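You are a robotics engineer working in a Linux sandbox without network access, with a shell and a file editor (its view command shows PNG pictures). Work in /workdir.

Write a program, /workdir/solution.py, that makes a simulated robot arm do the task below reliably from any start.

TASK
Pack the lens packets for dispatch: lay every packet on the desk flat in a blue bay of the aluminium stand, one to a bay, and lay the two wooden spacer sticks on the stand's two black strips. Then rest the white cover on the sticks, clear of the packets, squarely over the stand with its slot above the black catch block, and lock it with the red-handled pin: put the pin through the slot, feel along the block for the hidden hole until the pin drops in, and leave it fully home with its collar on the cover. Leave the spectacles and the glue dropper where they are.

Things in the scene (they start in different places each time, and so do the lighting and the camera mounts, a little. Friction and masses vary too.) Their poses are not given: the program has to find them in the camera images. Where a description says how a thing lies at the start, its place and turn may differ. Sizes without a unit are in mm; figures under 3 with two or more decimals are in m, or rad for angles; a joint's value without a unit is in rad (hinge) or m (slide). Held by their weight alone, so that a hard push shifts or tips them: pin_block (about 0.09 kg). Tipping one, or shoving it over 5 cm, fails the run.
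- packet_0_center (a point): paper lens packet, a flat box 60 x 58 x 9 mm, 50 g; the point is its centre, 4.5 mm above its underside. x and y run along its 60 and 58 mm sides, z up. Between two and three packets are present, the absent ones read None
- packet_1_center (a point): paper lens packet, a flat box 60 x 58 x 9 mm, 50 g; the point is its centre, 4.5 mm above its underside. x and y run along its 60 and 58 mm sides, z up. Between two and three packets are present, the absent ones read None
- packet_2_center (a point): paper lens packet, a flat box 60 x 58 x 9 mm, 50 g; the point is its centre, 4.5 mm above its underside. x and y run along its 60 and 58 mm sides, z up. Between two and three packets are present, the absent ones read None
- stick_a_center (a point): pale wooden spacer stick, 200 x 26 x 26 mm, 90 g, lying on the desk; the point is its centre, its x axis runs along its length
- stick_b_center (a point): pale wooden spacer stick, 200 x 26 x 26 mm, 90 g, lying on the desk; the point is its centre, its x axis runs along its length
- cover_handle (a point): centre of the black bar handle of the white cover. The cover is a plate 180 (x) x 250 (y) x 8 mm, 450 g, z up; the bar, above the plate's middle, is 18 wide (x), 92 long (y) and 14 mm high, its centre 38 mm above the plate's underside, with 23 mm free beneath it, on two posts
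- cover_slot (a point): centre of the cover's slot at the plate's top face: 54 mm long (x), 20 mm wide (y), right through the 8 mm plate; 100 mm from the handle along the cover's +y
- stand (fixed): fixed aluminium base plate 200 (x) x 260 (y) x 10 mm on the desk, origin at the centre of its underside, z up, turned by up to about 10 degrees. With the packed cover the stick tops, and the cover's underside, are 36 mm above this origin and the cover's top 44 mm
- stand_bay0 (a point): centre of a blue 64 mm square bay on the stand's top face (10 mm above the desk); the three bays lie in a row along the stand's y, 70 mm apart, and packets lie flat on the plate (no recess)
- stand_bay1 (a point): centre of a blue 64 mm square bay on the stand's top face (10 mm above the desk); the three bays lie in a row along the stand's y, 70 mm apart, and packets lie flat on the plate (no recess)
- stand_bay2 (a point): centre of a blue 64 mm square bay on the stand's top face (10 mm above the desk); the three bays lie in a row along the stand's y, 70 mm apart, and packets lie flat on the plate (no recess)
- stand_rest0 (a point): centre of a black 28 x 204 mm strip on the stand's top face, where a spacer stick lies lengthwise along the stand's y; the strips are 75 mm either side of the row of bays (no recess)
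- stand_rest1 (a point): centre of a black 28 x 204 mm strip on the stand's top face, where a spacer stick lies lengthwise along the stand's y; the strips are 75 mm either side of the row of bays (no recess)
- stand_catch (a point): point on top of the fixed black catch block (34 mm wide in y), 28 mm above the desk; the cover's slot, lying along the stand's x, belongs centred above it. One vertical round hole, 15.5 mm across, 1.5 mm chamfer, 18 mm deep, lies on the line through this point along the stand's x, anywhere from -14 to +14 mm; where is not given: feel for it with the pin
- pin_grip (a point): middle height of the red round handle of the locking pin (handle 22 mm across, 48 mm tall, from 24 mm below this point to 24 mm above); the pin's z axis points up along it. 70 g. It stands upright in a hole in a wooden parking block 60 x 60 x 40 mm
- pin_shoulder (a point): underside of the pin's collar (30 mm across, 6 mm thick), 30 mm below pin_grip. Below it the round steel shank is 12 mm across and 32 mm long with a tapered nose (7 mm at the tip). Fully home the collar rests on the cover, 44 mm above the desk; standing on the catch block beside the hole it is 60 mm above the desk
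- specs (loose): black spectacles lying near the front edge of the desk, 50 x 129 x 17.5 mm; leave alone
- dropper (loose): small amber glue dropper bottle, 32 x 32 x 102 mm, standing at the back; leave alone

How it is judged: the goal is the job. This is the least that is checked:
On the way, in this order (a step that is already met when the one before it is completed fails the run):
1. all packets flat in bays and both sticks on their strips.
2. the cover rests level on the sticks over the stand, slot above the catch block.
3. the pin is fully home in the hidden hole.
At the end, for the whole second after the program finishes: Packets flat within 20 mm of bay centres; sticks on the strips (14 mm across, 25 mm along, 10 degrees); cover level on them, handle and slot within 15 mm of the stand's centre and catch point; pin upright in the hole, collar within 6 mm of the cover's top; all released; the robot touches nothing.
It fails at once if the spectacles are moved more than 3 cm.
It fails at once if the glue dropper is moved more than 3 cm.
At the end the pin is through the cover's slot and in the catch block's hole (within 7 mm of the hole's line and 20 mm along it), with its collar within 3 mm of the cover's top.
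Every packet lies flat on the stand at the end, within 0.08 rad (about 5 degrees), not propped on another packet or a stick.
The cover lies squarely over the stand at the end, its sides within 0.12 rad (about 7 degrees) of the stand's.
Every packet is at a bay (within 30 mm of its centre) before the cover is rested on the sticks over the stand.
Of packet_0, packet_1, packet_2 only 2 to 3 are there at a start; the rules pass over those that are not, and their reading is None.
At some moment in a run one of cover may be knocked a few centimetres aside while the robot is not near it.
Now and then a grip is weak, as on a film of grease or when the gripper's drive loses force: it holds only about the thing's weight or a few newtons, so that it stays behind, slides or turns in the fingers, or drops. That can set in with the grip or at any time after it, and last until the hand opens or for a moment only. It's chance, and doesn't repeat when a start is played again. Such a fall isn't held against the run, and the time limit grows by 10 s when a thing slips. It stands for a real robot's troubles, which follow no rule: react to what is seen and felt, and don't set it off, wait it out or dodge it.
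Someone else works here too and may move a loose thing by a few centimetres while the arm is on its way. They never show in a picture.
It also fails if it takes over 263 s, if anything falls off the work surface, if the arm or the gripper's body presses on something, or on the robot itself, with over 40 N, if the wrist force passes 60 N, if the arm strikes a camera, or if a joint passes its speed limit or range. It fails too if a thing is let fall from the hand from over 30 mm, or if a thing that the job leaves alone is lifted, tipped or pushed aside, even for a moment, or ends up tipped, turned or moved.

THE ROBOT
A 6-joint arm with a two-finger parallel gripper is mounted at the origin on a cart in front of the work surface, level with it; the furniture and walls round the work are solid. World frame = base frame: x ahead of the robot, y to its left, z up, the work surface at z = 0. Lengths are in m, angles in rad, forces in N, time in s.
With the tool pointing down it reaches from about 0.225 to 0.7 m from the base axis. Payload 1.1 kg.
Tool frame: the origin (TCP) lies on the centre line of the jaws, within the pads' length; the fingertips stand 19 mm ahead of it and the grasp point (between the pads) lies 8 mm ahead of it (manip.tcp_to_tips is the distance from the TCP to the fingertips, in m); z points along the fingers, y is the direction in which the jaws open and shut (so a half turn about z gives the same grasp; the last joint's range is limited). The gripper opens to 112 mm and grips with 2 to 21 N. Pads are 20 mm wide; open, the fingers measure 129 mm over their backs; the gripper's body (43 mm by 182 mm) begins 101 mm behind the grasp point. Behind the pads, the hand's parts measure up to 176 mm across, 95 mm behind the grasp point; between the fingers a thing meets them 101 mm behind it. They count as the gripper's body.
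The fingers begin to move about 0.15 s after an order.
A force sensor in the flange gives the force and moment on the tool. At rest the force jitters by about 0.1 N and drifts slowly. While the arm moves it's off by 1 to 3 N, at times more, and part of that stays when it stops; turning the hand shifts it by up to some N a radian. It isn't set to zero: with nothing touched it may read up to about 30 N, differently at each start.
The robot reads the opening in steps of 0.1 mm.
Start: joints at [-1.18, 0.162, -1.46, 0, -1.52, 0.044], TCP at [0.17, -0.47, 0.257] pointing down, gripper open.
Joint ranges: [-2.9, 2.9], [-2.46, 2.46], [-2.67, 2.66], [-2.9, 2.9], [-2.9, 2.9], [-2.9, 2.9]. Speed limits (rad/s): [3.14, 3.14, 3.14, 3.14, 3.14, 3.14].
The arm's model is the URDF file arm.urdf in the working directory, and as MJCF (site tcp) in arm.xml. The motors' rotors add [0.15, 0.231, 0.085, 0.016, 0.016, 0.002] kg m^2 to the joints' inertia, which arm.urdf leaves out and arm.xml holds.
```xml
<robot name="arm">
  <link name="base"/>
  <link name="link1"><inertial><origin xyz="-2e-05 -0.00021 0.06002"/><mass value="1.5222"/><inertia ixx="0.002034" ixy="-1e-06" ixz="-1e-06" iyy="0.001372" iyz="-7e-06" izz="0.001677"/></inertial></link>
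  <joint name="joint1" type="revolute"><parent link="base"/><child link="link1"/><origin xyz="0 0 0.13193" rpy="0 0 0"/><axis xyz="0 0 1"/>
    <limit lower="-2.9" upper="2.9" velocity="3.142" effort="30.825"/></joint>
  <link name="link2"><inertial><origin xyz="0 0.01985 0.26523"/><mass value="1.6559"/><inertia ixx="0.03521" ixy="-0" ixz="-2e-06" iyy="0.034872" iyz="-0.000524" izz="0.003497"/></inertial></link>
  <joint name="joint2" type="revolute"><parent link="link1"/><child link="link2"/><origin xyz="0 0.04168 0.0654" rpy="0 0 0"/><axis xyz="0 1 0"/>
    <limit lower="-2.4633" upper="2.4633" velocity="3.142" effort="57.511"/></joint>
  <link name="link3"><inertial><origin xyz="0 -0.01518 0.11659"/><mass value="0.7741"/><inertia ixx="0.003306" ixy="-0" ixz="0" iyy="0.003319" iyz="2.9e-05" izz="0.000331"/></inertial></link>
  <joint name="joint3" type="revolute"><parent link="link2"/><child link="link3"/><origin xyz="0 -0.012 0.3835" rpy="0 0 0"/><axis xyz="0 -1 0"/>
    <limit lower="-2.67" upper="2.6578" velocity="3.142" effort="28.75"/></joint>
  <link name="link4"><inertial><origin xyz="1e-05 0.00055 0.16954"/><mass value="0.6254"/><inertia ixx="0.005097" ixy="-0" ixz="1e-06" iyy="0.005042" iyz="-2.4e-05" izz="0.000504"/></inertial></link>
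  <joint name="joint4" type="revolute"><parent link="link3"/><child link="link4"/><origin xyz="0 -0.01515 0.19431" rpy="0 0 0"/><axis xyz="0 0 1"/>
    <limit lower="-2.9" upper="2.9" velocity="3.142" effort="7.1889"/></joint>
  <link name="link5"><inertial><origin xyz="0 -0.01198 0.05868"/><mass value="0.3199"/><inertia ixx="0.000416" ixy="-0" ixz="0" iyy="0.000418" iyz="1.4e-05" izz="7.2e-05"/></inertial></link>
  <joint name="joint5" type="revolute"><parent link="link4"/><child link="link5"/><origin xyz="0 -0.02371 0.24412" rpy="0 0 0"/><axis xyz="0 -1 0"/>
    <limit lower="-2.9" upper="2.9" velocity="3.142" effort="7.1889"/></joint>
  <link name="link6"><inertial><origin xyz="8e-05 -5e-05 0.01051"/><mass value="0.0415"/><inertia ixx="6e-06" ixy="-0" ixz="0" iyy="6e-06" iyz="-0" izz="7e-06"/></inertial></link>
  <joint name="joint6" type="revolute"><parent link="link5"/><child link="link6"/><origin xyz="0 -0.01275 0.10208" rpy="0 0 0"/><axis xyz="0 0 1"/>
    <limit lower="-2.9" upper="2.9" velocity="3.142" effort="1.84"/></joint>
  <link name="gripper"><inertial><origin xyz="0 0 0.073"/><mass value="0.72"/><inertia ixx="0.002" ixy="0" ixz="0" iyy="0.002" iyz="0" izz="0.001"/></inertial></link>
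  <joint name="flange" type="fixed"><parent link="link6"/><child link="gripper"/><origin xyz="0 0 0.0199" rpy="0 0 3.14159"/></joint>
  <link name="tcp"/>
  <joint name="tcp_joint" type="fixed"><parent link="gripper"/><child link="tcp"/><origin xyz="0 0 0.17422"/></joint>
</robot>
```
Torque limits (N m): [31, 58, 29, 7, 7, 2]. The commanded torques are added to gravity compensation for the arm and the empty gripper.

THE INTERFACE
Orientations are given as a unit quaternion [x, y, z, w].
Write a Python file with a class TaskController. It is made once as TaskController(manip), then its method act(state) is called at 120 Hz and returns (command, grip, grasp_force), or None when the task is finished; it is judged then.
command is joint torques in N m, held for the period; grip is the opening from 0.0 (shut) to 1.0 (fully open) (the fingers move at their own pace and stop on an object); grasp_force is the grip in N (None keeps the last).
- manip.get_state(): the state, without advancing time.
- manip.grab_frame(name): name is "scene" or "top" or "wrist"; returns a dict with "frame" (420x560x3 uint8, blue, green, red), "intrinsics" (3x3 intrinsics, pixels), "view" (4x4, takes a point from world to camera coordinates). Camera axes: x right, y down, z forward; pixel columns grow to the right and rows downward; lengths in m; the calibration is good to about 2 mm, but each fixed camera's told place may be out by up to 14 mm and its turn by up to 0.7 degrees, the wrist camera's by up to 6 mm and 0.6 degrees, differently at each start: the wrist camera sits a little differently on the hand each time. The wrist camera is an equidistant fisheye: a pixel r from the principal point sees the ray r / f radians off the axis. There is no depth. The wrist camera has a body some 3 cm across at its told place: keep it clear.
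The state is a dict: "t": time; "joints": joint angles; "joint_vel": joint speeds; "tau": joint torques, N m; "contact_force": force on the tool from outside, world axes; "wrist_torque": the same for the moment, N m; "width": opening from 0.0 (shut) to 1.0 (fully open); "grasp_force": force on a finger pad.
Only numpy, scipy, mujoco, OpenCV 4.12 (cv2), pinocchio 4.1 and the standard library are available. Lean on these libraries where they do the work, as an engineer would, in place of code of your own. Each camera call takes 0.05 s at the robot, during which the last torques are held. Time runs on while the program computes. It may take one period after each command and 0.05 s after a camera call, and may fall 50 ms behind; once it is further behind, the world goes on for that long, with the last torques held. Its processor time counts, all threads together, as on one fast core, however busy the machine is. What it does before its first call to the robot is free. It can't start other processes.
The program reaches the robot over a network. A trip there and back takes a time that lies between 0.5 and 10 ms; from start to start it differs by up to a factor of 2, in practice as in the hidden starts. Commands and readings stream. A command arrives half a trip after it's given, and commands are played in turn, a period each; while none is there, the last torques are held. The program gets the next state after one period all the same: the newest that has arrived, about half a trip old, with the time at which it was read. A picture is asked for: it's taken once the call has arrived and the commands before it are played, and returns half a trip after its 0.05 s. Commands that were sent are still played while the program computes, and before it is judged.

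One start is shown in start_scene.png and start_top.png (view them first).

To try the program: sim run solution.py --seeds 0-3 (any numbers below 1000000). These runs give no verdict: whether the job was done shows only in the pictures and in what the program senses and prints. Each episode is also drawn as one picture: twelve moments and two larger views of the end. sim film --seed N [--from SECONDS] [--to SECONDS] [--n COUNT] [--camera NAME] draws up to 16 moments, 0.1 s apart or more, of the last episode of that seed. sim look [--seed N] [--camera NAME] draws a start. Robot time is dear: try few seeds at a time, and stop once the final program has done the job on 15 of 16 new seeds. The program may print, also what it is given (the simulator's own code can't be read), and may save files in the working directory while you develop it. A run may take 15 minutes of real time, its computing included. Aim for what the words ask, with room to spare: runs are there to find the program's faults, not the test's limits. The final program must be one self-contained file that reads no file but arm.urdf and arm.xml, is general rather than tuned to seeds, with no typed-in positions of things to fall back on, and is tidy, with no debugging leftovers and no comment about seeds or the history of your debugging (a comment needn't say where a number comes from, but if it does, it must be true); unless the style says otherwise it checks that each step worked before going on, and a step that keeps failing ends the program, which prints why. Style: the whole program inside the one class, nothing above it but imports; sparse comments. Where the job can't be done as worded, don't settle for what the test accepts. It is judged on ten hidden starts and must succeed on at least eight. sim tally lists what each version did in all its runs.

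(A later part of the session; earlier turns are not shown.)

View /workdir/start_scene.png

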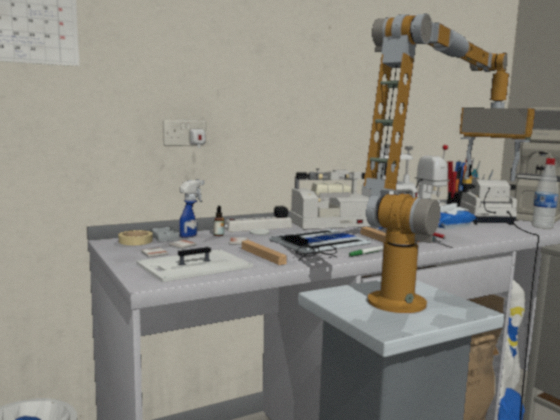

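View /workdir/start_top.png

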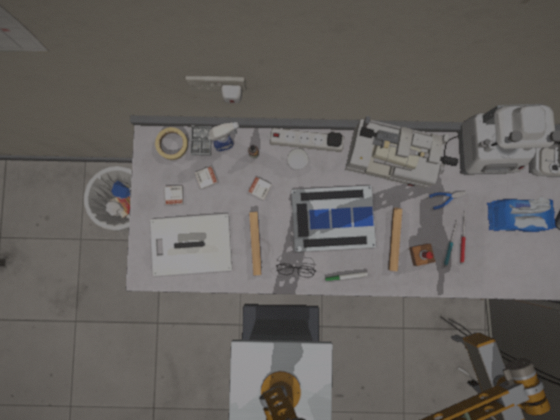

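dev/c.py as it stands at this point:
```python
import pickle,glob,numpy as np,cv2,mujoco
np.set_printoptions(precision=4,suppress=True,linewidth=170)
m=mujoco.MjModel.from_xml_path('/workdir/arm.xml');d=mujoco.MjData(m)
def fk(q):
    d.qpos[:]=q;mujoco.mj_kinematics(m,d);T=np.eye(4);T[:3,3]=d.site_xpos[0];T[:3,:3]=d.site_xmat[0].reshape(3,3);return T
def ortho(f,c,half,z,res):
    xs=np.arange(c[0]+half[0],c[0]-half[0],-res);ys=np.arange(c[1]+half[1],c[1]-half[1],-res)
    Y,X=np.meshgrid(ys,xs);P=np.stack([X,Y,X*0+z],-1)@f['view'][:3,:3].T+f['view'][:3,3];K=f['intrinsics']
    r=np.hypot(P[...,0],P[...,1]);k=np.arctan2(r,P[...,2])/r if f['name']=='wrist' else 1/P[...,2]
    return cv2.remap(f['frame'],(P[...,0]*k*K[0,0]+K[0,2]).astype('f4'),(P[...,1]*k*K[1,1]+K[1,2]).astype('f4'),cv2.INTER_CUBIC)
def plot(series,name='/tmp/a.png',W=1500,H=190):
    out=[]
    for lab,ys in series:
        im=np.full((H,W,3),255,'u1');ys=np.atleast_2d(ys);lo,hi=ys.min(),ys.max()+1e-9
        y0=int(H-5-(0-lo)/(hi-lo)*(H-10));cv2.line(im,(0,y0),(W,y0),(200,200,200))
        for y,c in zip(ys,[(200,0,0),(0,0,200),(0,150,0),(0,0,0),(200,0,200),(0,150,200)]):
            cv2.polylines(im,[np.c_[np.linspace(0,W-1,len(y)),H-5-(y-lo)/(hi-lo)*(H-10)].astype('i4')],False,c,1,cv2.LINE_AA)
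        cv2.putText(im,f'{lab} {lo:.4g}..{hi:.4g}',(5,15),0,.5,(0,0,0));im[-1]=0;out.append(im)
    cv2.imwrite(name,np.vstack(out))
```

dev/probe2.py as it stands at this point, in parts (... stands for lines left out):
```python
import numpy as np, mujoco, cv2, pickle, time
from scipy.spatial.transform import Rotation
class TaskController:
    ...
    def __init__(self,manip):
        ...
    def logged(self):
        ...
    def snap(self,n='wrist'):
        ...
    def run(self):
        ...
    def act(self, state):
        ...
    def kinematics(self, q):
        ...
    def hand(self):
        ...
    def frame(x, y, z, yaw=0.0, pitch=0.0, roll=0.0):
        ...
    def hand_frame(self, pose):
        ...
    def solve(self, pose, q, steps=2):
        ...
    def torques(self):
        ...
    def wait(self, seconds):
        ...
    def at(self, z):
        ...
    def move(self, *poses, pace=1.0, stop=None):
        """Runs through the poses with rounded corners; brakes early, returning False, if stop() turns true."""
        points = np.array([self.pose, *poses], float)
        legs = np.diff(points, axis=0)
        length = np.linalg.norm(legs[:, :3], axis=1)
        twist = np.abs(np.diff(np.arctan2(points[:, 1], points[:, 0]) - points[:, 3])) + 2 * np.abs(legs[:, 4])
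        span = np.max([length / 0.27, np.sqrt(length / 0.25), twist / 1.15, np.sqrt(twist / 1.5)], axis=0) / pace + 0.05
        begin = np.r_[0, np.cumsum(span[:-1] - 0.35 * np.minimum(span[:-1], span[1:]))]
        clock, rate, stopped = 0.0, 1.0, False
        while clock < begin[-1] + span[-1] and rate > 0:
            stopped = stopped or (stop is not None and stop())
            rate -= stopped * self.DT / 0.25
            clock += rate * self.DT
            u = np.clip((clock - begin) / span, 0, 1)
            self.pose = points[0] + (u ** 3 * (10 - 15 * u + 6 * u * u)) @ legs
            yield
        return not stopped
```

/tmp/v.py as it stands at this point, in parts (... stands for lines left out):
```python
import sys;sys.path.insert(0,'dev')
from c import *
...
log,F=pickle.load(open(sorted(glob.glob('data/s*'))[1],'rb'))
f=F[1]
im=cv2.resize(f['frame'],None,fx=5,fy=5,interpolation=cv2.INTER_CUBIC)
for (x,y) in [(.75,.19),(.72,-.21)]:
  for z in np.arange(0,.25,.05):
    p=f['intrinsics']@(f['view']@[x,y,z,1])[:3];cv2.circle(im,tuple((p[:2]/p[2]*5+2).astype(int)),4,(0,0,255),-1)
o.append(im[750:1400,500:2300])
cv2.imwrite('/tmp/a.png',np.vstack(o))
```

```bash
cd /workdir; cat > solution.py <<'EOF'
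import cv2
import mujoco
import numpy as np
from scipy.optimize import least_squares
from scipy.spatial.transform import Rotation


class TaskController:
    """Packs the lens packets, covers them and locks the cover.

    A pose is [x, y, z, yaw, pitch]. For the hand it is the point between the fingertips, the heading of
    the camera's side and the lean about the jaw axis. For a packet, a stick or the cover it is the centre
    of the underside, and for the pin the middle of the handle. The steps are generators that yield once
    per control period.
    """

    DT = 1 / 120
    COULOMB = np.array([0.57, 1.16, 0.73, 0.16, 0.135, 0.036])
    COULOMB_PER_LOAD = 0.075
    VISCOUS = np.array([0.9, 1.3, 0.72, 0.6, 0.6, 0.18])
    WRIST_STIFFNESS = np.array([0, 0, 0, 10, 10, 3.0])
    # Joints 1 and 5 carry no weight and rattle in their backlash if pulled in too keenly.
    PULL_IN = np.array([8, 15, 15, 10, 8, 15.0])
    INTEGRAL_RATE = np.array([1, 4, 4, 3, 2, 4.0])
    TORQUE_LIMIT = np.array([28, 40, 20, 6, 6, 1.8])

    MAX_OPENING = 0.112
    MAX_TWIST = 2.75
    TRAVEL_Z = 0.13
    CARRY_Z = {"packet": 0.05, "stick": 0.052, "cover": 0.06}
    WIDTH = {"packet": 0.059, "stick": 0.026, "cover": 0.018, "pin": 0.022}
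    GRIP_Z = {"packet": 0.0015, "stick": 0.005, "cover": 0.025}
    MASS = {"packet": 0.05, "stick": 0.09, "cover": 0.45, "pin": 0.07}
    HOVER = 0.045

    STAND_TOP, CATCH_TOP, STICK_TOP, COVER_TOP = 0.010, 0.028, 0.036, 0.044
    BAYS_Y = (-0.095, -0.025, 0.045)
    STRIPS_X = (0.075, -0.075)
    SLOT_Y = 0.1
    STRIPE_Y = 0.0222
    PIN_TIP = 0.062
    PIN_PARKED_Z, PIN_HOME_Z, PIN_LYING_Z = 0.070, 0.074, 0.013

    def __init__(self, manip):
        cv2.setNumThreads(1)
        self.model = mujoco.MjModel.from_xml_path("arm.xml")
        self.data = mujoco.MjData(self.model)
        self.shapes = {
            "bays": [self.box(0.064, 0.064, self.STAND_TOP, self.STAND_TOP, y) for y in self.BAYS_Y],
            "packet": [self.box(0.054, 0.0118, 0.009, 0.009)],
            "stick": [self.box(0.2, 0.026, 0, 0.026)],
            "cover": [self.box(0.018, 0.092, 0.031, 0.045)] + [self.cylinder(0.0065, 0.008, 0.031, y) for y in (-0.034, 0.034)],
            "pin": [self.cylinder(0.011, -0.024, 0.024)],
        }
        self.manip = manip
        self.tips = manip.tcp_to_tips
        self.state = manip.get_state()
        hand = self.hand()
        self.pose = np.r_[hand[:3, 3], np.arctan2(hand[1, 0], hand[0, 0]), 0]
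        self.q_ref = self.solve(self.pose, np.array(self.state["joints"]), 5)
        self.v_ref, self.integral, self.drift, self.last_error = np.zeros((4, 6))
        self.force = np.array(self.state["contact_force"], float)
        self.slow_force = self.force.copy()
        self.opening, self.squeeze, self.payload = self.MAX_OPENING, 21.0, 0.0
        self.coasting, self.steady = False, 0
        self.mount, self.correction, self.white, self.stand = None, np.eye(4), None, None
        self.things, self.expected, self.tries = {}, {"packet": 2, "stick": 2, "cover": 1, "pin": 1}, {}
        self.program = self.job()

    def act(self, state):
        self.state = state
        self.force += 0.4 * (np.asarray(state["contact_force"]) - self.force)
        self.slow_force += 0.03 * (self.force - self.slow_force)
        try:
            next(self.program)
        except StopIteration:
            return None
        except RuntimeError as reason:
            self.say(f"giving up: {reason}")
            return None
        return self.torques(), float(np.clip(self.opening / self.MAX_OPENING, 0, 1)), self.squeeze

    def say(self, text):
        print(f"[{self.state['t']:5.1f} s] {text}")

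    def attempt(self, step, limit):
        self.tries[step] = self.tries.get(step, 0) + 1
        if self.tries[step] > limit:
            raise RuntimeError(f"could not {step} in {limit} tries")

    # ---------------------------------------------------------------- the job

    def job(self):
        yield from self.get_bearings()
        self.cover_rest = self.things["cover"][0].copy()
        yield from self.pack()
        while True:
            yield from self.close_cover()
            if (yield from self.lock()):
                self.say("done: packed, covered and locked")
                return

    def pack(self):
        while True:
            while chore := self.next_chore():
                kind, index, goal = chore
                self.attempt(f"lay the {kind}s", 9)
                if (yield from self.transfer(kind, self.things[kind][index], goal)):
                    self.things[kind][index] = goal
                else:
                    yield from self.survey("packet", "stick")
            yield from self.survey("packet", "stick", "cover")
            if not self.next_chore():
                self.say(f"{len(self.things['packet'])} packets and both sticks are in place")
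                return

    def next_chore(self):
        """The next (kind, index, goal) to be moved, or None when the stand is packed."""
        places = {"packet": [self.on_stand(0, y, self.STAND_TOP) for y in self.BAYS_Y],
                  "stick": [self.on_stand(x, 0, self.STAND_TOP, np.pi / 2) for x in self.STRIPS_X]}
        chores = []
        for kind, goals in places.items():
            poses = self.things[kind]
            for index, pose in enumerate(poses):
                if any(self.is_at(kind, pose, goal) for goal in goals):
                    continue
                others = poses[:index] + poses[index + 1:]
                free = [goal for goal in goals if all(self.distance(other, goal) > 0.055 for other in others)]
                free = free or [goal for goal in goals if not any(self.is_at(kind, other, goal) for other in others)]
                goal = next((goal for goal in free if self.distance(pose, goal) < 0.04), free[0])
                across_bays = kind == "stick" and np.any(np.all(np.abs(self.in_stand(self.footprint(kind, pose))) < (0.04, 0.13), axis=1))
                chores.append((-across_bays, kind, self.distance(pose, self.stand), index, goal))
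        if not chores:
            return None
        _, kind, _, index, goal = min(chores, key=lambda chore: chore[:4])
        return kind, index, goal

    def is_at(self, kind, pose, goal):
        offset = np.abs(self.in_stand(pose) - self.in_stand(goal))
        period, turn, room = {"packet": (np.pi / 2, 0.1, (0.008, 0.006)), "stick": (np.pi, 0.05, (0.006, 0.012)),
                              "cover": (2 * np.pi, 0.035, (0.005, 0.0035))}[kind]
        return np.all(offset < room) and abs(self.wrap(pose[3] - goal[3], period)) < turn

    def close_cover(self):
        goal = self.on_stand(0, 0, self.STICK_TOP)
        while not self.is_at("cover", cover := self.things["cover"][0], goal):
            self.attempt("seat the cover", 7)
            if self.is_over_stand(cover) and self.distance(cover, goal) > 0.012:
                self.say("the cover is askew on the stand: taking it off to check what is beneath")
                yield from self.transfer("cover", cover, np.r_[self.cover_rest[:2], 0, cover[3], 0])
                yield from self.survey("cover")
            elif (yield from self.transfer("cover", cover, goal)):
                yield from self.inspect_cover()
            else:
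                yield from self.survey("cover")
            if not self.is_over_stand(self.things["cover"][0]):
                yield from self.pack()
        self.say("the cover is seated")

    def is_over_stand(self, cover):
        return np.any(np.all(np.abs(self.in_stand(self.footprint("cover", cover))) < (0.1, 0.13), axis=1))

    def inspect_cover(self):
        yield from self.travel(self.overview(self.stand, 0.18))
        if not self.update_cover((yield from self.look())):
            yield from self.survey("cover")

    def update_cover(self, view):
        cover = self.nearest(self.find("cover", view), self.stand, 0.1)
        if cover is None:
            return False
        cover[3] = self.things["cover"][0][3] + self.wrap(cover[3] - self.things["cover"][0][3], np.pi)
        if self.distance(cover, self.stand) < 0.008:
            # Only the end with the slot shows the black catch block.
            ends = [np.median(self.patch(view, cover, (-0.015, 0.015), (y - 0.004, y + 0.004), 0.004)) for y in (self.SLOT_Y, -self.SLOT_Y)]
            if ends[1] < 0.6 * ends[0]:
                cover[3] += np.pi
        self.things["cover"] = [cover]
        return True

    # ---------------------------------------------------------------- pick and place

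    def transfer(self, kind, pose, goal):
        self.say(f"moving a {kind}")
        grasp = yield from self.line_up(kind, pose, goal)
        if grasp is None:
            self.say(f"the {kind} is not where it was")
            return False
        pose, yaw, goal_yaw = grasp
        grip_z = self.GRIP_Z[kind]
        if (yield from self.descend(pose[2] + grip_z, 7)):
            yield from self.move(self.at(self.pose[2] + 0.001))
        if not (yield from self.grip(kind)):
            return False
        height = max(self.CARRY_Z[kind] + grip_z, self.pose[2] + 0.022)
        end = np.r_[goal[:2], height, goal_yaw, 0]
        if not (yield from self.carry(kind, self.at(height), *self.route(kind, self.at(height), end))):
            return False
        if kind == "cover":
            self.things["cover"] = [goal.copy()]
        yield from self.wait(0.15)
        landed = yield from self.descend(goal[2] + grip_z - 0.004, 5 + 9.81 * self.payload, expect=goal[2] + grip_z)
        held = self.holds(kind)
        yield from self.release()
        if not (landed and held):
            self.say(f"the {kind} slipped as it was set down")
        return landed and held

    def line_up(self, kind, pose, goal):
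        """Hovers over a thing until a fresh picture agrees; returns its pose and the hand's two headings."""
        yaw, goal_yaw = self.choose_grasp(kind, pose, goal)
        opening = self.WIDTH[kind] + (0.014 if kind != "cover" else 0.024)
        yield from self.travel(np.r_[pose[:2], self.hover_height(kind, pose), yaw, 0], opening)
        for _ in range(4):
            seen = self.nearest(self.find(kind, (yield from self.look())), pose, 0.045)
            if seen is None:
                return None
            turn = self.wrap(seen[3] - pose[3], np.pi / 2 if kind == "packet" else np.pi)
            seen[3], yaw = pose[3] + turn, yaw + turn
            if abs(np.arctan2(seen[1], seen[0]) - yaw) > self.MAX_TWIST + 0.1:
                return None
            floor = self.support(kind, seen)
            seen[2] = floor if seen[2] < floor + 0.006 else seen[2] - 0.002
            settled = self.distance(seen, pose) < 0.006 and abs(turn) < 0.1
            pose = seen
            yield from self.move(np.r_[pose[:2], self.pose[2], yaw, 0])
            if settled:
                return pose, yaw, goal_yaw
        return None

    def hover_height(self, kind, pose):
        return max(pose[2], 0) + self.HOVER + (0.03 if kind == "cover" else 0.005)

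    def choose_grasp(self, kind, pose, goal):
        """The headings at pick-up and set-down that keep the hand clearest of its neighbours and turn it least."""
        step, first = (np.pi / 2, 0) if kind == "packet" else (np.pi, np.pi / 2 * (kind == "cover"))
        neighbours = [self.footprint(other, thing) for other in ("packet", "stick") for thing in self.things[other] if thing is not pose]
        neighbours = np.vstack(neighbours + [self.dark_clutter])
        options = []
        for yaw in self.wrap(pose[3], step) + first + step * np.arange(-3, 4):
            if kind == "cover":
                ends = yaw + self.wrap(goal[3] - pose[3], 2 * np.pi) + 2 * np.pi * np.arange(-1, 2)
            else:
                ends = self.stand[3] + np.array([-np.pi / 2, np.pi / 2])
            crowding = 0
            if kind == "packet":
                tall, low = ((points - pose[:2]) @ self.frame(0, 0, 0, yaw)[:2, :2] for points in (self.blue_clutter, neighbours))
                crowding = (3 * self.intrusion(tall, (0, 0), (0.022, 0.091), 0.03) + 3 * self.intrusion(tall, (0.075, 0), (0.015, 0.015), 0.03)
                            + self.intrusion(np.abs(low), (0, 0.043), (0.01, 0.007), 0.012))
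            for end in ends:
                if max(abs(np.arctan2(pose[1], pose[0]) - yaw), abs(np.arctan2(goal[1], goal[0]) - end)) < self.MAX_TWIST - 0.1:
                    options.append((10 * crowding + abs(end - yaw) + 0.5 * abs(yaw - self.pose[3]), yaw, end))
        if not options:
            raise RuntimeError(f"the wrist cannot turn far enough for the {kind}")
        return min(options)[1:]

    @staticmethod
    def intrusion(points, centre, half_size, margin):
        gaps = np.max(np.abs(points - centre) - half_size, axis=1)
        return max(0.0, 1 - np.min(gaps, initial=margin) / margin)

    def route(self, kind, start, end):
        """Keeps loads in line with the stand, away from the spectacles in front and the bottles behind."""
        if self.distance(start, end) < 0.06:
            return [end]
        via, pin = start.copy(), self.things["pin"][0]
        via[0] = self.stand[0]
        if kind == "cover":
            via[0] -= 0.025
            via[1], via[3] = max(start[1], end[1]), end[3]
        elif self.distance(start, pin) < 0.2:
            via[:2] = start[:2] + 0.07 * (start[:2] - pin[:2]) / self.distance(start, pin)
        return [via, end]

    def width(self):
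        return self.state["width"] * self.MAX_OPENING

    def holds(self, kind):
        return abs(self.width() - self.WIDTH[kind]) < 0.004

    def fingers_at_rest(self):
        yield from self.wait(0.22)
        for _ in range(25):
            before = self.width()
            yield from self.wait(0.06)
            if abs(self.width() - before) < 0.0004:
                return

    def grip(self, kind):
        opening, self.opening = self.opening, 0.0
        yield from self.fingers_at_rest()
        yield from self.wait(0.1)
        if self.holds(kind):
            self.payload = self.MASS[kind]
            return True
        self.say(f"missed the {kind}: the fingers stopped at {self.width() * 1000:.0f} mm")
        self.opening = opening
        yield from self.fingers_at_rest()
        return False

    def release(self):
        self.payload, self.opening = 0.0, self.width() + 0.013
        yield from self.fingers_at_rest()

    def carry(self, kind, *poses):
        pace = 0.8 if kind == "cover" else 1.0
        if (yield from self.move(*poses, pace=pace, stop=lambda: not self.holds(kind) or self.bumped())):
            return True
        self.say(f"the {kind} " + ("bumped into something" if self.holds(kind) else "slipped from the fingers"))
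        yield from self.put_down_here()
        return False

    def put_down_here(self):
        yield from self.fingers_at_rest()
        if self.width() > 0.004:
            yield from self.descend(0.002, 5 + 9.81 * self.payload)
            yield from self.release()
        self.payload = 0.0

    # ---------------------------------------------------------------- the pin

    def lock(self):
        self.attempt("lock the cover", 5)
        if not (yield from self.take_pin()):
            yield from self.survey("pin", "cover")
            return False
        taken_at = self.pose.copy()
        height = self.STICK_TOP + 0.045 + self.PIN_TIP + 0.012
        check = self.on_stand(-0.05, self.SLOT_Y - 0.02, height)
        if not (yield from self.carry("pin", self.at(max(height, self.pose[2] + 0.045)), check)):
            yield from self.survey("pin", "cover")
            return False
        view = yield from self.look()
        self.update_pin_in_hand(view)
        found = self.update_cover(view)
        if not (found and self.is_at("cover", self.things["cover"][0], self.stand)):
            self.say("the cover has shifted: putting the pin back")
            yield from self.return_pin(taken_at, height)
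            yield from self.survey("pin", "cover")
            return False
        if not (yield from self.feel_for_hole(height)):
            if self.holds("pin"):
                yield from self.return_pin(taken_at, height)
            self.payload = 0.0
            yield from self.survey("pin", "cover")
            return False
        yield from self.release()
        yield from self.move(self.at(self.pose[2] + 0.05))
        yield from self.travel(self.overview(self.stand, 0.18))
        view = yield from self.look()
        catch = self.on_stand(0, self.SLOT_Y, self.PIN_HOME_Z)
        pin = self.nearest(self.find("pin", view), catch, 0.025)
        if pin is not None and pin[4] == 0 and abs(pin[2] - catch[2]) < 0.008 and abs(self.in_stand(pin)[1] - self.SLOT_Y) < 0.005:
            if not self.update_cover(view) or self.distance(self.things["cover"][0], self.stand) > 0.012:
                raise RuntimeError("the pin is home but the cover has moved off the stand's centre")
            return True
        self.say("the pin is not home")
        yield from self.survey("pin", "cover")
        return False

    def take_pin(self):
        self.say("fetching the pin")
        pin = self.things["pin"][0]
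        for round_ in range(4):
            bearing = np.arctan2(pin[1], pin[0])
            yaw = bearing + np.clip(self.wrap(pin[3] - bearing, 2 * np.pi), -self.MAX_TWIST, self.MAX_TWIST) if pin[4] else self.stand[3]
            hover = np.r_[pin[:2], pin[2] + 0.055, yaw, 0]
            yield from self.move(hover) if round_ else self.travel(hover, 0.046)
            before, pin = pin, self.nearest(self.find("pin", (yield from self.look())), pin, 0.07)
            if pin is None:
                return False
            if self.distance(pin, before) < 0.005 and pin[4] == before[4] and (not pin[4] or abs(self.wrap(pin[3] - before[3], 2 * np.pi)) < 0.15):
                break
        else:
            return False
        if pin[4]:
            # A fallen pin is taken with the hand leaning towards its top, which saves some of the turn to upright.
            grasp = np.r_[pin[:2], pin[2] - 0.007, yaw, 0.35]
        else:
            pin[2] = self.PIN_PARKED_Z if abs(pin[2] - self.PIN_PARKED_Z) < 0.008 else pin[2]
            grasp = np.r_[pin[:2], pin[2] - 0.012, yaw, 0]
        yield from self.move(np.r_[grasp[:2], self.pose[2] - 0.01, grasp[3:]])
        if (yield from self.descend(grasp[2], 5)) and self.pose[2] > grasp[2] + 0.004:
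            return False
        if not (yield from self.grip("pin")):
            return False
        self.pin_in_hand = np.linalg.inv(self.frame(*self.pose)) @ self.frame(*pin[:3], yaw, pin[4])
        self.pin_as_taken = self.pin_in_hand.copy()
        return True

    def update_pin_in_hand(self, view):
        """Measures how far the pin has slid along its axis and turned between the pads."""
        hand = view["hand"] @ np.diag([1.0, -1, -1, 1])
        to_camera = view["world_to_camera"] @ hand @ self.pin_as_taken
        blobs = self.blobs(view, self.masks("pin", view)[0])
        expected = self.pixels(view, to_camera[:3, 3])
        blobs = [blob for blob in blobs if np.linalg.norm(blob.mean(0) - expected) < 110]
        if not blobs:
            return False
        edge = self.rays(view, self.thin(np.vstack(blobs)))
        change = lambda x: self.frame(x[0], 0, x[1], 0, x[2])
        x, quality = self.fit(lambda x: self.gaps(self.shapes["pin"], to_camera @ change(x), edge) * view["focal"] - x[3],
                              np.zeros(4), np.array([0.0002, 0.02, 0.1, 0.2]))
        self.pin_in_hand = self.pin_as_taken @ change(x)
        return quality > 0.5

    def hand_for_pin(self, tip, yaw):
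        """The hand pose that holds the pin upright with its tip at a point."""
        lean = -np.arctan2(self.pin_in_hand[0, 2], self.pin_in_hand[2, 2])
        reach = self.frame(0, 0, 0, yaw, lean) @ self.pin_in_hand @ [0, 0, -self.PIN_TIP, 1]
        return np.r_[tip[:3] - reach[:3], yaw, lean]

    def pin_tip_height(self):
        return (self.hand() @ np.diag([1.0, -1, -1, 1]) @ self.pin_in_hand @ [0, 0, -self.PIN_TIP, 1])[2]

    def feel_for_hole(self, height):
        """Taps along the catch block; the tapered nose finds the hole from up to 5 mm away."""
        yaw = self.stand[3] - (np.pi / 2 if abs(self.hand_for_pin(np.zeros(3), 0)[4]) > 0.6 else 0)
        slot = self.in_stand(self.frame(*self.things["cover"][0])[:2] @ [0, self.SLOT_Y, 0, 1])
        line = self.SLOT_Y + 0.4 * (slot[1] - self.SLOT_Y)
        taps = [(x, 0) for x in (0, 6, 12, -6, -12)] + [(x, y) for y in (1.5, -1.5) for x in (-15, -9, -3, 3, 9, 15)]
        over = lambda x, y, z: self.hand_for_pin(self.on_stand(x / 1000, line + y / 1000, z), yaw)
        if not (yield from self.carry("pin", over(0, 0, height - self.PIN_TIP), over(0, 0, self.COVER_TOP + 0.008))):
            return False
        for x, y in taps:
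            yield from self.move(over(x, y, min(max(self.pin_tip_height(), self.CATCH_TOP + 0.004), self.COVER_TOP + 0.008)))
            for _ in range(3):
                yield from self.wait(0.15)
                start = self.pose[2] - self.pin_tip_height()
                yield from self.descend(start + self.COVER_TOP - 0.036, 8, speed=0.025, give=lambda: self.pin_tip_height() < self.CATCH_TOP - 0.001)
                if not self.holds("pin"):
                    self.say("the pin slipped from the fingers")
                    return False
                if abs(self.pin_tip_height() - self.CATCH_TOP) < 0.002:
                    break
                self.update_pin_in_hand((yield from self.look()))
                collar = self.pin_tip_height() + 0.032
                if collar < self.COVER_TOP + 0.003:
                    self.say(f"the pin dropped in {x:+.0f} mm along the block")
                    return True
                if self.pin_tip_height() > self.CATCH_TOP - 0.003:
                    break
            yield from self.move(self.at(self.pose[2] + max(self.CATCH_TOP + 0.004 - self.pin_tip_height(), 0.003)))
        self.say("found no hole along the block")
        return False

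    def return_pin(self, taken_at, height):
        shift = (self.frame(*taken_at) @ (self.pin_as_taken - self.pin_in_hand) @ [0, 0, -self.PIN_TIP, 1])[:3]
        target = np.r_[taken_at[:3] + shift, taken_at[3:]]
        height = max(height, target[2] + 0.045)
        if (yield from self.carry("pin", self.at(height), np.r_[target[:2], height, target[3:]], np.r_[target[:2], target[2] + 0.04, target[3:]])):
            yield from self.wait(0.3)
            yield from self.descend(target[2] - 0.003, 4, speed=0.03, give=lambda: True)
            yield from self.release()

    # ---------------------------------------------------------------- finding things

    def get_bearings(self):
        """Finds the stand, calibrates the wrist camera on its bays and takes stock of the desk."""
        wrist = self.manip.grab_frame("wrist")
        self.mount = np.linalg.inv(wrist["view"] @ self.hand())
        top = self.manip.grab_frame("top")
        views = yield from self.sweep()
        self.white = np.median([view["tint"] for view in views], axis=0)
        self.stand = self.locate_stand(views)
        close_views = []
        for turn in (np.pi / 2, 0, -np.pi / 2):
            pose = self.on_stand(-0.04 * np.cos(turn), self.BAYS_Y[1] - 0.035 * np.sin(turn), 0.075, turn)
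            yield from self.move(pose) if close_views else self.travel(pose, self.MAX_OPENING)
            close_views.append((yield from self.look()))
        self.calibrate(views + close_views)
        self.map_clutter(top)
        yield from self.survey("packet", "stick", "cover", "pin", views=[self.annotate(view) for view in views])
        self.say(f"found {len(self.things['packet'])} packets, both sticks, the cover and the pin")

    def sweep(self, x=0.56, z=0.25):
        views = []
        for y in np.array([-0.33, -0.11, 0.11, 0.33])[::1 if self.pose[1] < 0.11 else -1]:
            yield from self.travel(np.array([x, y, z, 0, 0]), 0.0)
            views.append((yield from self.look()))
        return views

    def overview(self, pose, z):
        return np.r_[pose[:2] - 0.065 * np.array([np.cos(self.stand[3]), np.sin(self.stand[3])]), z, self.stand[3], 0]

    def survey(self, *kinds, views=None):
        views = views or (yield from self.sweep())
        for x, z in ((0.46, 0.2), (0.54, 0.17), None) and ((0.46, 0.2), (0.54, 0.17), (None, None)):
            found = {kind: self.merge([sighting for view in views for sighting in self.find(kind, view)]) for kind in kinds}
            missing = [kind for kind in kinds if len(found[kind]) < self.expected[kind]]
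            if not missing:
                break
            if x is None:
                raise RuntimeError(f"cannot see a {missing[0]} anywhere on the desk")
            views = views + (yield from self.sweep(x, z))
        for kind, poses in found.items():
            poses = poses[:3 if kind == "packet" else self.expected[kind]]
            self.expected[kind] = len(poses)
            if kind == "cover":
                poses[0][3] += np.pi * (sum(self.slot_evidence(view, poses[0]) for view in views) < 0)
            self.things[kind] = poses

    def merge(self, sightings):
        poses = []
        for _, pose in sorted(sightings, key=lambda sighting: -sighting[0]):
            if all(self.distance(pose, other) > 0.025 for other in poses):
                poses.append(pose)
        return poses

    def nearest(self, sightings, target, radius):
        poses = [pose for pose in self.merge(sightings) if self.distance(pose, target) < radius]
        return min(poses, key=lambda pose: self.distance(pose, target), default=None)

    def locate_stand(self, views):
        best = None
        for view in views:
            squares = [self.outline_on_plane(view, blob, self.STAND_TOP) for blob in self.blobs(view, self.masks("bays", view)[0])]
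            centres = sorted((centre for centre, length, width, _ in squares if 0.056 < width and length < 0.075), key=lambda c: c[1])
            if len(centres) == 3 and abs(self.distance(centres[0], centres[2]) - 0.14) < 0.012:
                row = centres[2] - centres[0]
                best = np.r_[centres[1] - self.BAYS_Y[1] * row / np.linalg.norm(row), 0, np.arctan2(-row[0], row[1]), 0]
        if best is None:
            raise RuntimeError("cannot see the stand's three bays")
        return best

    def calibrate(self, views):
        """Solves for the wrist camera's true mounting together with the stand's pose."""
        sightings = []
        for view in views:
            blobs = [blob for blob in self.blobs(view, self.masks("bays", view)[0])
                     if np.all(np.abs(self.in_stand(self.outline_on_plane(view, blob, self.STAND_TOP)[0]) - (0, self.BAYS_Y[1])) < (0.04, 0.11))]
            if blobs:
                sightings.append((view, self.rays(view, self.thin(np.vstack(blobs), 300))))

        def misfit(x):
            stand = self.frame(x[6], x[7], 0, x[8])
            return np.concatenate([self.gaps(self.shapes["bays"], self.frame(*x[:6]) @ view["view"] @ stand, edge) * view["focal"] - x[9]
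                                   for view, edge in sightings])

        x = np.r_[np.zeros(6), self.stand[[0, 1, 3]], 0]
        spread = np.array([0.004] * 3 + [0.007] * 3 + [0.05, 0.05, 0.2, 1])
        x, quality = self.fit(misfit, x, spread, tolerances=(8, 1))
        if quality < 0.7:
            raise RuntimeError("the wrist camera's views of the stand do not agree")
        self.correction, self.stand = self.frame(*x[:6]), np.array([x[6], x[7], 0, x[8], 0])

    def map_clutter(self, top):
        """Notes from overhead where the blue spray bottle and dark things such as the dropper stand."""
        image = cv2.GaussianBlur(top["frame"].astype(np.float32), (0, 0), 0.8) / self.white
        camera = np.linalg.inv(top["view"])

        def on_plane(mask, z):
            rows, columns = np.nonzero(mask)
            rays = np.c_[columns, rows, np.ones(len(rows))] @ np.linalg.inv(top["intrinsics"]).T @ camera[:3, :3].T
            return camera[:2, 3] + rays[:, :2] * (z - camera[2, 3]) / rays[:, 2:]

        blue = image[..., 0] - image[..., 2] > 0.2 * (image[..., 0] + image[..., 2]) + 4
        bays = on_plane(blue, self.STAND_TOP)
        bays = bays[np.all(np.abs(self.in_stand(bays)) < (0.08, 0.17), axis=1)]
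        shift = self.on_stand(0, self.BAYS_Y[1], 0)[:2] - bays.mean(0) if len(bays) else 0
        grey = image.mean(2)
        behind = lambda points: points[(points[:, 0] > self.stand[0] + 0.1) & (points[:, 0] < 0.9)]
        self.blue_clutter = behind(on_plane(blue, 0.05) + shift)
        self.dark_clutter = behind(on_plane(grey < 0.35 * np.percentile(grey, 90), 0.06) + shift)

    def support(self, kind, pose):
        x, y = np.abs(self.in_stand(pose))
        if kind == "cover":
            return self.STICK_TOP if x < 0.02 and y < 0.09 else 0.0
        if kind == "pin" and "cover" in self.things and self.distance(self.things["cover"][0], self.stand) < 0.05 and x < 0.09 and y < 0.125:
            return self.COVER_TOP
        return self.STAND_TOP if x < 0.1 and y < 0.13 else 0.0

    def find(self, kind, view):
        """Fits the thing's silhouette to each blob of its colour; returns (score, pose) pairs."""
        face_z, lengths, widths = {"packet": (0.009, (0.04, 0.07), (0.007, 0.02)), "stick": (0.013, (0.14, 0.27), (0.02, 0.06)),
                                   "cover": (0.038, (0.07, 0.13), (0.014, 0.06)), "pin": (0.05, (0.018, 0.1), (0.016, 0.036))}[kind]
        sightings = []
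        for mask in self.masks(kind, view):
            for blob in self.blobs(view, mask):
                floor = self.support(kind, self.outline_on_plane(view, blob, face_z + 0.01)[0])
                centre, length, width, heading = self.outline_on_plane(view, blob, face_z + (kind != "pin") * floor)
                if not (lengths[0] < length < lengths[1] and widths[0] < width < widths[1] and centre[0] > 0.22 and np.linalg.norm(centre) < 0.76):
                    continue
                starts = [np.r_[centre, floor, heading - np.pi / 2 * (kind == "cover"), 0]]
                if kind == "pin":
                    upright, _, _, _ = self.outline_on_plane(view, blob, self.PIN_PARKED_Z)
                    lying, _, _, _ = self.outline_on_plane(view, blob, floor + self.PIN_LYING_Z)
                    starts = [np.r_[upright, self.PIN_PARKED_Z, 0, 0], np.r_[lying, floor + self.PIN_LYING_Z, heading, np.pi / 2]]
                score, pose = max((self.fit_pose(kind, view, blob, start) for start in starts), key=lambda fit: fit[0])
                if score < 0.5 or not -0.025 < pose[2] < 0.11:
                    continue
                if kind == "packet":
                    pose = self.packet_from_stripe(view, pose)
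                elif kind == "pin" and pose[4]:
                    pose[3] += np.pi * (self.shank_evidence(view, pose) < 0)
                if pose is not None:
                    sightings.append((score - self.distance(pose, view["eye"]), pose))
        return sightings

    def fit_pose(self, kind, view, blob, start):
        edge = self.rays(view, self.thin(blob))
        placed = lambda x: view["world_to_camera"] @ self.frame(*x[:4], start[4])
        x, quality = self.fit(lambda x: self.gaps(self.shapes[kind], placed(x), edge) * view["focal"] - x[4],
                              np.r_[start[:4], 0], np.array([0.1, 0.1, 0.008, 1, 0.5]), tolerances=(3, 1))
        corners = self.shapes[kind][0] @ placed(x)[:3, :3].T + placed(x)[:3, 3]
        perimeter = cv2.arcLength(cv2.convexHull(self.pixels(view, corners).astype(np.float32)), True)
        in_sight = min(1.0, len(blob) / (0.9 * perimeter))
        return quality * in_sight - 0.1 * max(abs(x[4]) - 1, 0), np.r_[x[:4], start[4]]

    def packet_from_stripe(self, view, stripe):
        """The packet lies on the side of its stripe that bears a line of print and a bar code."""
        scores = []
        for turn in (0, np.pi):
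            grey = self.patch(view, stripe + [0, 0, 0, turn, 0], (-0.021, 0.008), (-0.05, 0), 0.009).mean(2)[::-1]
            rows = grey.mean(1)
            dip = lambda before, band, after: min(rows[before].mean(), rows[after].mean()) / rows[band].mean() - 1
            scores.append(min(dip(slice(33, 36), slice(38, 44), slice(46, 48)), 2.5 * dip(slice(8, 10), slice(11, 15), slice(16, 18))))
        if max(scores) < 0.03:
            return None
        pose = stripe + [0, 0, 0, np.pi * np.argmax(scores), 0]
        pose[:2] = self.frame(*pose)[:2] @ [0, -self.STRIPE_Y, 0, 1]
        return pose

    def slot_evidence(self, view, cover):
        """Positive if a slot's four edges show more clearly at the cover's +y end than at the other."""
        strengths = []
        for y in (self.SLOT_Y, -self.SLOT_Y):
            patch = np.log(self.patch(view, cover, (-0.036, 0.036), (y - 0.018, y + 0.018), 0.008) + 5)
            if np.isnan(patch).any():
                return 0.0
            along = np.linalg.norm(np.median(patch[2:, 14:58] - patch[:-2, 14:58], axis=1), axis=1)
            across = np.linalg.norm(np.median(patch[11:25, 2:] - patch[11:25, :-2], axis=0), axis=1)
            edges = along[2:13].max(), along[22:33].max(), across[3:14].max(), across[57:68].max()
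            strengths.append(np.mean(np.log(np.array(edges) + 0.02)))
        return strengths[0] - strengths[1]

    def shank_evidence(self, view, pin):
        """Positive if the collar and shank of a lying pin show at the end opposite its heading."""
        strengths = []
        for turn in (0, np.pi):
            patch = self.patch(view, np.r_[pin[:3], pin[3] + turn, 0], (-0.056, -0.026), (-0.012, 0.012), 0).mean(2)
            profile = np.nanmedian(np.r_[patch, np.zeros((1, patch.shape[1]))], axis=1)[:-1]
            strengths.append(np.abs(np.diff(profile)).sum())
        return strengths[0] - strengths[1]

    # ---------------------------------------------------------------- pictures

    def look(self):
        yield from self.wait(0.12)
        for _ in range(100):
            if abs(self.width() - self.opening) < 0.003 or self.payload:
                break
            yield
        # With the servo off, joint friction keeps the arm still while the picture is taken and studied.
        self.coasting = True
        yield from self.wait(0.025)
        view = dict(self.manip.grab_frame("wrist"), width=self.width())
        self.coasting = False
        view["focal"], view["centre"] = view["intrinsics"][0, 0], view["intrinsics"][:2, 2]
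        view["hand"] = np.linalg.inv(self.mount @ view["view"])
        view["image"] = cv2.GaussianBlur(view["frame"].astype(np.float32), (0, 0), 0.6)
        tint = np.median(view["image"][:300:4, ::4].reshape(-1, 3), axis=0)
        view["tint"] = tint / tint.mean()
        return self.annotate(view)

    def annotate(self, view):
        """Adds the calibrated camera pose and the part of the picture that the hand does not hide."""
        view["world_to_camera"] = self.correction @ view["view"]
        view["eye"] = np.linalg.inv(view["world_to_camera"])[:3, 3]
        to_camera = self.correction @ np.linalg.inv(self.mount)
        hidden = np.zeros(view["frame"].shape[:2], np.uint8)
        # Finger cross-sections: distance behind the tip, half width, inner face and outer face.
        sections = [(0, 0.01, 0, 0.008), (0.028, 0.01, 0, 0.012), (0.055, 0.013, 0.001, 0.021), (0.106, 0.015, 0.002, 0.022)]
        parts = [[(sx * half, side * (view["width"] / 2 + y), -back) for back, half, *faces in pair for y in faces for sx in (-1, 1)]
                 for pair in zip(sections, sections[1:]) for side in (-1, 1)]
        parts += [[(x, y, -0.106) for x in (0.022, 0) for y in (left, left + 0.02)] for left in np.arange(-0.09, 0.08, 0.02)]
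        for part in parts:
            corners = self.pixels(view, np.array(part) @ to_camera[:3, :3].T + to_camera[:3, 3])
            cv2.fillConvexPoly(hidden, cv2.convexHull(np.round(corners).astype(np.int32)), 1)
        hidden[[0, -1]] = hidden[:, [0, -1]] = 1
        view["clear"] = 1 - cv2.dilate(hidden, np.ones((5, 5), np.uint8))
        view["inner"] = cv2.erode(view["clear"], np.ones((5, 5), np.uint8))
        return view

    def masks(self, kind, view):
        image = view["image"] / self.white
        blue, green, red = cv2.split(image.astype(np.float32))
        level = np.percentile(green[::4, ::4][view["clear"][::4, ::4] > 0], 75)
        if kind == "bays":
            return [blue - red > 0.17 * (blue + red) + 0.02 * level]
        if kind == "cover":
            return [np.maximum(red, blue) < share * level for share in (0.3, 0.45)]
        warmth = red - blue
        hue = (green - blue) / np.maximum(warmth, 1)
        tinted = lambda saturation: (warmth > saturation * red) & (warmth > 0.05 * level)
        if kind == "stick":
            return [tinted(saturation) & (hue > 0.47) for saturation in (0.13, 0.2)]
        if kind == "packet":
            return [cv2.morphologyEx((tinted(0.27) & (hue > 0.09) & (hue < 0.34)).astype(np.uint8), cv2.MORPH_CLOSE, np.ones((3, 3), np.uint8)) > 0]
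        return [tinted(0.3) & (hue < 0.13)]

    @staticmethod
    def blobs(view, mask):
        """The outline pixels of each region, without those that border on the hand or the picture's edge."""
        contours, hierarchy = cv2.findContours(mask.astype(np.uint8) & view["clear"], cv2.RETR_CCOMP, cv2.CHAIN_APPROX_NONE)
        outlines = [contour[:, 0] for i, contour in enumerate(contours) if hierarchy[0, i, 3] < 0 and cv2.contourArea(contour) > 100]
        outlines = [outline[view["inner"][outline[:, 1], outline[:, 0]] > 0] for outline in outlines]
        return [outline.astype(float) for outline in outlines if len(outline) > 25]

    @staticmethod
    def thin(points, count=160):
        return points[np.linspace(0, len(points) - 1, min(count, len(points))).astype(int)]

    @staticmethod
    def pixels(view, points):
        radius = np.linalg.norm(points[..., :2], axis=-1, keepdims=True) + 1e-9
        return view["centre"] + view["focal"] * np.arctan2(radius, points[..., 2:]) * points[..., :2] / radius

    @staticmethod
    def rays(view, pixels):
        """Fisheye pixels as points on the plane z = 1 in front of the camera."""
        offset = (pixels - view["centre"]) / view["focal"]
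        angle = np.linalg.norm(offset, axis=1, keepdims=True) + 1e-9
        return offset * np.tan(angle) / angle

    def outline_on_plane(self, view, blob, z):
        """Centre, length, width and heading of the tightest rectangle round a blob lying at a height."""
        rays = np.c_[self.rays(view, blob), np.ones(len(blob))] @ view["world_to_camera"][:3, :3]
        points = view["eye"][:2] + rays[:, :2] * (z - view["eye"][2]) / np.minimum(rays[:, 2:], -0.05)
        centre, (a, b), angle = cv2.minAreaRect((points * 1000).astype(np.float32))
        return np.array(centre) / 1000, max(a, b) / 1000, min(a, b) / 1000, np.radians(angle + 90 * (a < b))

    def patch(self, view, pose, xs, ys, z):
        """The picture resampled at 1 mm over a rectangle in a thing's frame; NaN where it is out of sight."""
        x, y = np.meshgrid(np.arange(xs[0], xs[1] + 1e-6, 0.001), np.arange(ys[0], ys[1] + 1e-6, 0.001))
        to_camera = view["world_to_camera"] @ self.frame(*pose)
        pixels = self.pixels(view, np.stack([x, y, np.full_like(x, z)], -1) @ to_camera[:3, :3].T + to_camera[:3, 3]).astype(np.float32)
        patch = cv2.remap(view["image"], pixels, None, cv2.INTER_LINEAR)
        patch[cv2.remap(view["clear"], pixels, None, cv2.INTER_NEAREST) == 0] = np.nan
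        return patch

    @staticmethod
    def gaps(parts, to_camera, edge):
        """Signed angles from outline points to the silhouette of a union of convex parts."""
        gaps = []
        for part in parts:
            points = part @ to_camera[:3, :3].T + to_camera[:3, 3]
            points = points[:, :2] / np.maximum(points[:, 2:], 0.01)
            hull = points[cv2.convexHull(points.astype(np.float32), returnPoints=False)[:, 0]]
            sides = np.concatenate([hull[1:], hull[:1]]) - hull
            normals = sides[:, ::-1] * (1, -1) / (np.hypot(*sides.T)[:, None] + 1e-12)
            gaps.append((edge @ normals.T - (hull * normals).sum(1)).max(1))
        return np.min(gaps, axis=0) / (1 + (edge ** 2).sum(1)) ** 0.75

    @staticmethod
    def fit(misfit, start, spread, tolerances=(3, 1)):
        """Robust least squares on pixel errors with a prior; returns the solution and its share of inliers."""
        step = np.zeros(len(start))
        for tolerance in tolerances:
            def residuals(step):
                errors = misfit(start + step * spread) / tolerance
                return np.r_[np.sign(errors) * np.sqrt(np.log1p(errors ** 2)), step / tolerance]
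            step = least_squares(residuals, step, method="lm", x_scale="jac", ftol=1e-3, max_nfev=12 * len(start)).x
        solution = start + step * spread
        return solution, np.mean(np.exp(-(misfit(solution) / 1.5) ** 2))

    # ---------------------------------------------------------------- geometry

    @staticmethod
    def box(length, width, bottom, top, y=0.0):
        return np.array([(sx * length / 2, y + sy * width / 2, z) for sx in (-1, 1) for sy in (-1, 1) for z in {bottom, top}])

    @staticmethod
    def cylinder(radius, bottom, top, y=0.0):
        return np.array([(radius * np.cos(a), y + radius * np.sin(a), z) for a in np.arange(24) * np.pi / 12 for z in (bottom, top)])

    @staticmethod
    def frame(x, y, z, yaw=0.0, pitch=0.0, roll=0.0):
        frame = np.eye(4)
        frame[:3, :3] = cv2.Rodrigues(np.array([0, 0, float(yaw)]))[0] @ cv2.Rodrigues(np.array([roll, pitch, 0.0]))[0]
        frame[:3, 3] = x, y, z
        return frame

    @staticmethod
    def wrap(angle, period):
        return (angle + period / 2) % period - period / 2

    @staticmethod
    def distance(a, b):
        return np.hypot(a[0] - b[0], a[1] - b[1])

    def on_stand(self, x, y, z, yaw=0.0):
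        return np.r_[self.frame(*self.stand)[:3] @ [x, y, z, 1], self.stand[3] + yaw, 0]

    def in_stand(self, points):
        return (points[..., :2] - self.stand[:2]) @ self.frame(*self.stand)[:2, :2]

    def footprint(self, kind, pose):
        half_x, half_y = {"packet": (0.03, 0.03), "stick": (0.1, 0.013), "cover": (0.09, 0.125)}[kind]
        grid = np.stack(np.meshgrid(np.linspace(-half_x, half_x, 15), np.linspace(-half_y, half_y, 9)), -1).reshape(-1, 2)
        return pose[:2] + grid @ self.frame(*pose)[:2, :2].T

    # ---------------------------------------------------------------- motion

    def wait(self, seconds):
        for _ in range(round(seconds / self.DT)):
            yield

    def at(self, z):
        return np.r_[self.pose[:2], z, self.pose[3:]]

    def bumped(self):
        return np.linalg.norm(self.force - self.slow_force) > 14

    def travel(self, pose, opening=None):
        """Moves the empty hand over the top of everything on the desk."""
        if self.pose[2] < self.TRAVEL_Z - 0.005:
            path = [self.at(self.TRAVEL_Z)]
        else:
            path = []
        if pose[2] < self.TRAVEL_Z - 0.005:
            path.append(np.r_[pose[:2], self.TRAVEL_Z, pose[3:]])

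        def watch():
            if self.pose[2] > self.TRAVEL_Z - 0.02:
                self.opening = opening or 0.0
            return self.bumped()

        if not (yield from self.move(*path, pose, stop=watch)):
            self.attempt("move freely", 3)
            self.say("the hand bumped into something")
            self.pose[:3] = self.hand()[:3, 3]
            yield from self.move(self.at(self.pose[2] + 0.05))
            yield from self.travel(pose, opening)

    def move(self, *poses, pace=1.0, stop=None):
        """Runs through the poses with rounded corners; brakes early, returning False, if stop() turns true."""
        points = np.array([self.pose, *poses], float)
        legs = np.diff(points, axis=0)
        length = np.linalg.norm(legs[:, :3], axis=1)
        twist = np.abs(np.diff(np.arctan2(points[:, 1], points[:, 0]) - points[:, 3])) + 2 * np.abs(legs[:, 4])
        span = np.max([length / 0.27, np.sqrt(length / 0.25), twist / 1.15, np.sqrt(twist / 1.5)], axis=0) / pace + 0.08
        begin = np.r_[0, np.cumsum(span[:-1] - 0.35 * np.minimum(span[:-1], span[1:]))]
        clock, rate, stopped = 0.0, 1.0, False
        while clock < begin[-1] + span[-1] and rate > 0:
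            stopped = stopped or (stop is not None and stop())
            rate -= stopped * self.DT / 0.15
            clock += rate * self.DT
            u = np.clip((clock - begin) / span, 0, 1)
            self.pose = points[0] + (u ** 3 * (10 - 15 * u + 6 * u * u)) @ legs
            yield
        return not stopped

    def descend(self, z, limit, speed=0.055, expect=None, give=None):
        """Lowers the hand to a height; stops early, returning True, when it is held up by the force limit.

        It slows on nearing the expected contact, and yields to sideways forces while give() is true.
        """
        tare, velocity = self.force.copy(), 0.0
        while self.pose[2] > z:
            push = self.force - tare
            if push[2] > limit:
                self.pose[2] = self.hand()[2, 3]
                self.integral[1:] = 0
                yield from self.wait(0.08)
                return True
            wanted = min(speed, np.sqrt(0.5 * (self.pose[2] - z)) + 0.004)
            if expect is not None:
                wanted = min(wanted, 0.02 + 5 * max(self.pose[2] - expect - 0.002, 0))
            velocity = min(wanted, velocity + 0.5 * self.DT)
            self.pose[2] -= velocity * self.DT
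            if give is not None and give():
                self.pose[:2] += np.clip(0.004 * (push[:2] - np.clip(push[:2], -1, 1)), -0.012, 0.012) * self.DT
            yield
        yield from self.wait(0.08)
        return self.force[2] - tare[2] > 0.6 * limit

    # ---------------------------------------------------------------- servo

    def kinematics(self, q):
        self.data.qpos[:] = q
        mujoco.mj_kinematics(self.model, self.data)
        mujoco.mj_comPos(self.model, self.data)
        hand, jacobian = np.eye(4), np.zeros((6, 6))
        hand[:3, :3] = self.data.site_xmat[0].reshape(3, 3)
        hand[:3, 3] = self.data.site_xpos[0] + self.tips * hand[:3, 2]
        mujoco.mj_jac(self.model, self.data, jacobian[:3], jacobian[3:], hand[:3, 3].copy(), self.model.site_bodyid[0])
        return hand, jacobian

    def hand(self):
        return self.kinematics(self.state["joints"])[0]

    def solve(self, pose, q, steps=2):
        goal = self.frame(*pose) @ np.diag([1.0, -1, -1, 1])
        for _ in range(steps):
            hand, jacobian = self.kinematics(q)
            error = np.r_[goal[:3, 3] - hand[:3, 3], Rotation.from_matrix(goal[:3, :3] @ hand[:3, :3].T).as_rotvec()]
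            q = q + jacobian.T @ np.linalg.solve(jacobian @ jacobian.T + 1e-6 * np.eye(6), error)
        return q

    def torques(self):
        q, motor_speed = np.asarray(self.state["joints"]), np.asarray(self.state["joint_vel"])
        q_ref = self.solve(self.pose, self.q_ref)
        if np.any(np.abs(q_ref) > self.model.jnt_range[:, 1] - 0.02):
            q_ref = np.clip(q_ref, 0.02 - self.model.jnt_range[:, 1], self.model.jnt_range[:, 1] - 0.02)
        v_ref = np.clip((q_ref - self.q_ref) / self.DT, -2.6, 2.6)
        a_ref = np.clip((v_ref - self.v_ref) / self.DT, -10, 10)
        # The readings lag the commands by about a period, so they are compared with the last reference.
        error = self.q_ref - q
        self.q_ref, self.v_ref = self.q_ref + v_ref * self.DT, v_ref
        load = self.kinematics(q)[1][2] * self.payload * 9.81
        self.steady = 0 if self.coasting else self.steady + 1
        change, self.last_error = (error - self.last_error) / self.DT, error
        self.drift = self.drift + 0.6 * (np.clip(change, -0.3, 0.3) - self.drift) if self.steady > 2 else np.zeros(6)
        if self.coasting:
            return load
        mujoco.mj_forward(self.model, self.data)
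        coulomb = self.COULOMB + self.COULOMB_PER_LOAD * np.abs(self.data.qfrc_bias + load)
        spring, inertial = np.zeros((2, 6))
        mujoco.mj_mulM(self.model, self.data, spring, 450 * error)
        mujoco.mj_mulM(self.model, self.data, inertial, a_ref + 17 * (v_ref - motor_speed) + 22 * self.drift)
        spring += self.WRIST_STIFFNESS * error
        self.integral = np.clip(self.integral + self.INTEGRAL_RATE * spring * self.DT, -coulomb, coulomb)
        friction = self.VISCOUS * v_ref + 0.8 * coulomb * np.tanh((v_ref + self.PULL_IN * error) / 0.02)
        return np.clip(inertial + spring + self.integral + friction + load, -self.TORQUE_LIMIT, self.TORQUE_LIMIT)
EOF
cat > dev/off.py <<'EOF'
import sys,time;sys.path[:0]=['/workdir','/workdir/dev']
from c import *
from solution import TaskController
class Fake:
    tcp_to_tips=.019
    def __init__(s,q): s.q=q
    def get_state(s): return dict(joints=s.q,contact_force=np.zeros(3),width=1,t=0)
    def grab_frame(s,n): return s.f
def mkview(c,f):
    c.manip.f={k:f[k] for k in('frame','view','intrinsics')};c.state['width']=f['w'];g=c.look()
    try:
        while 1: next(g)
    except StopIteration as e: return e.value
def draw(c,v,found):
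    im=v['frame'].copy();im[(v['clear']>0)&(v['inner']==0)]=(0,255,255)
    for k,p in found:
        T=v['world_to_camera']@c.frame(*p)
        for P in ([c.box(.058,.06,.009,.009)] if k=='packet' else c.shapes[k]):
            X=P@T[:3,:3].T+T[:3,3];u=X[:,:2]/X[:,2:];h=u[cv2.convexHull(u.astype('f4'),returnPoints=False)[:,0]]
            h=np.vstack([np.linspace(a,b,8) for a,b in zip(h,np.roll(h,-1,0))])
            cv2.polylines(im,[(c.pixels(v,np.c_[h,np.ones(len(h))])*16).astype('i4')],True,(0,255,0),1,cv2.LINE_AA,4)
    return im
if __name__=='__main__':
  ims=[]
  for n in sorted(glob.glob('data/s*')):
    log,F=pickle.load(open(n,'rb'));W=[f for f in F if f['name']=='wrist']
    c=TaskController(Fake(W[0]['q']));c.mount=np.linalg.inv(W[0]['view']@c.hand())
    V=[mkview(c,f) for f in W];c.white=np.median([v['tint'] for v in V[:3]],0);c.stand=c.locate_stand(V[:3]);print(c.stand)
    for sub in ([0,1,3,5,6],[0,1,4,5,7],range(8)):
        c.correction=np.eye(4);t=time.time();c.calibrate([V[i] for i in sub]);print('cal',c.stand,c.correction[:3,3]*1e3,cv2.Rodrigues(c.correction[:3,:3])[0].T,time.time()-t)
    c.map_clutter(F[0])
    for i,v in enumerate(V):
        c.annotate(v);fo=[];t=time.time()
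        for k in ('packet','stick','cover','pin'):
            for s,p in c.find(k,v): fo.append((k,p));print(i,k,'%.2f'%(s+c.distance(p,v['eye'])),(p[:3]*1e3).round(1),np.degrees(p[3:]).round(1),c.slot_evidence(v,p) if k=='cover' else '')
        print('   t %.2f'%(time.time()-t))
        if i in(0,1,2,8,9,10): ims.append(draw(c,v,fo))
  cv2.imwrite('/tmp/a.png',np.vstack([np.hstack(ims[i:i+3]) for i in range(0,12,3)]))
EOF
python dev/off.py > /tmp/o.txt; grep -v '^   t' /tmp/o.txt | sort -s -k1,1 | head -0; cat /tmp/o.txt
```

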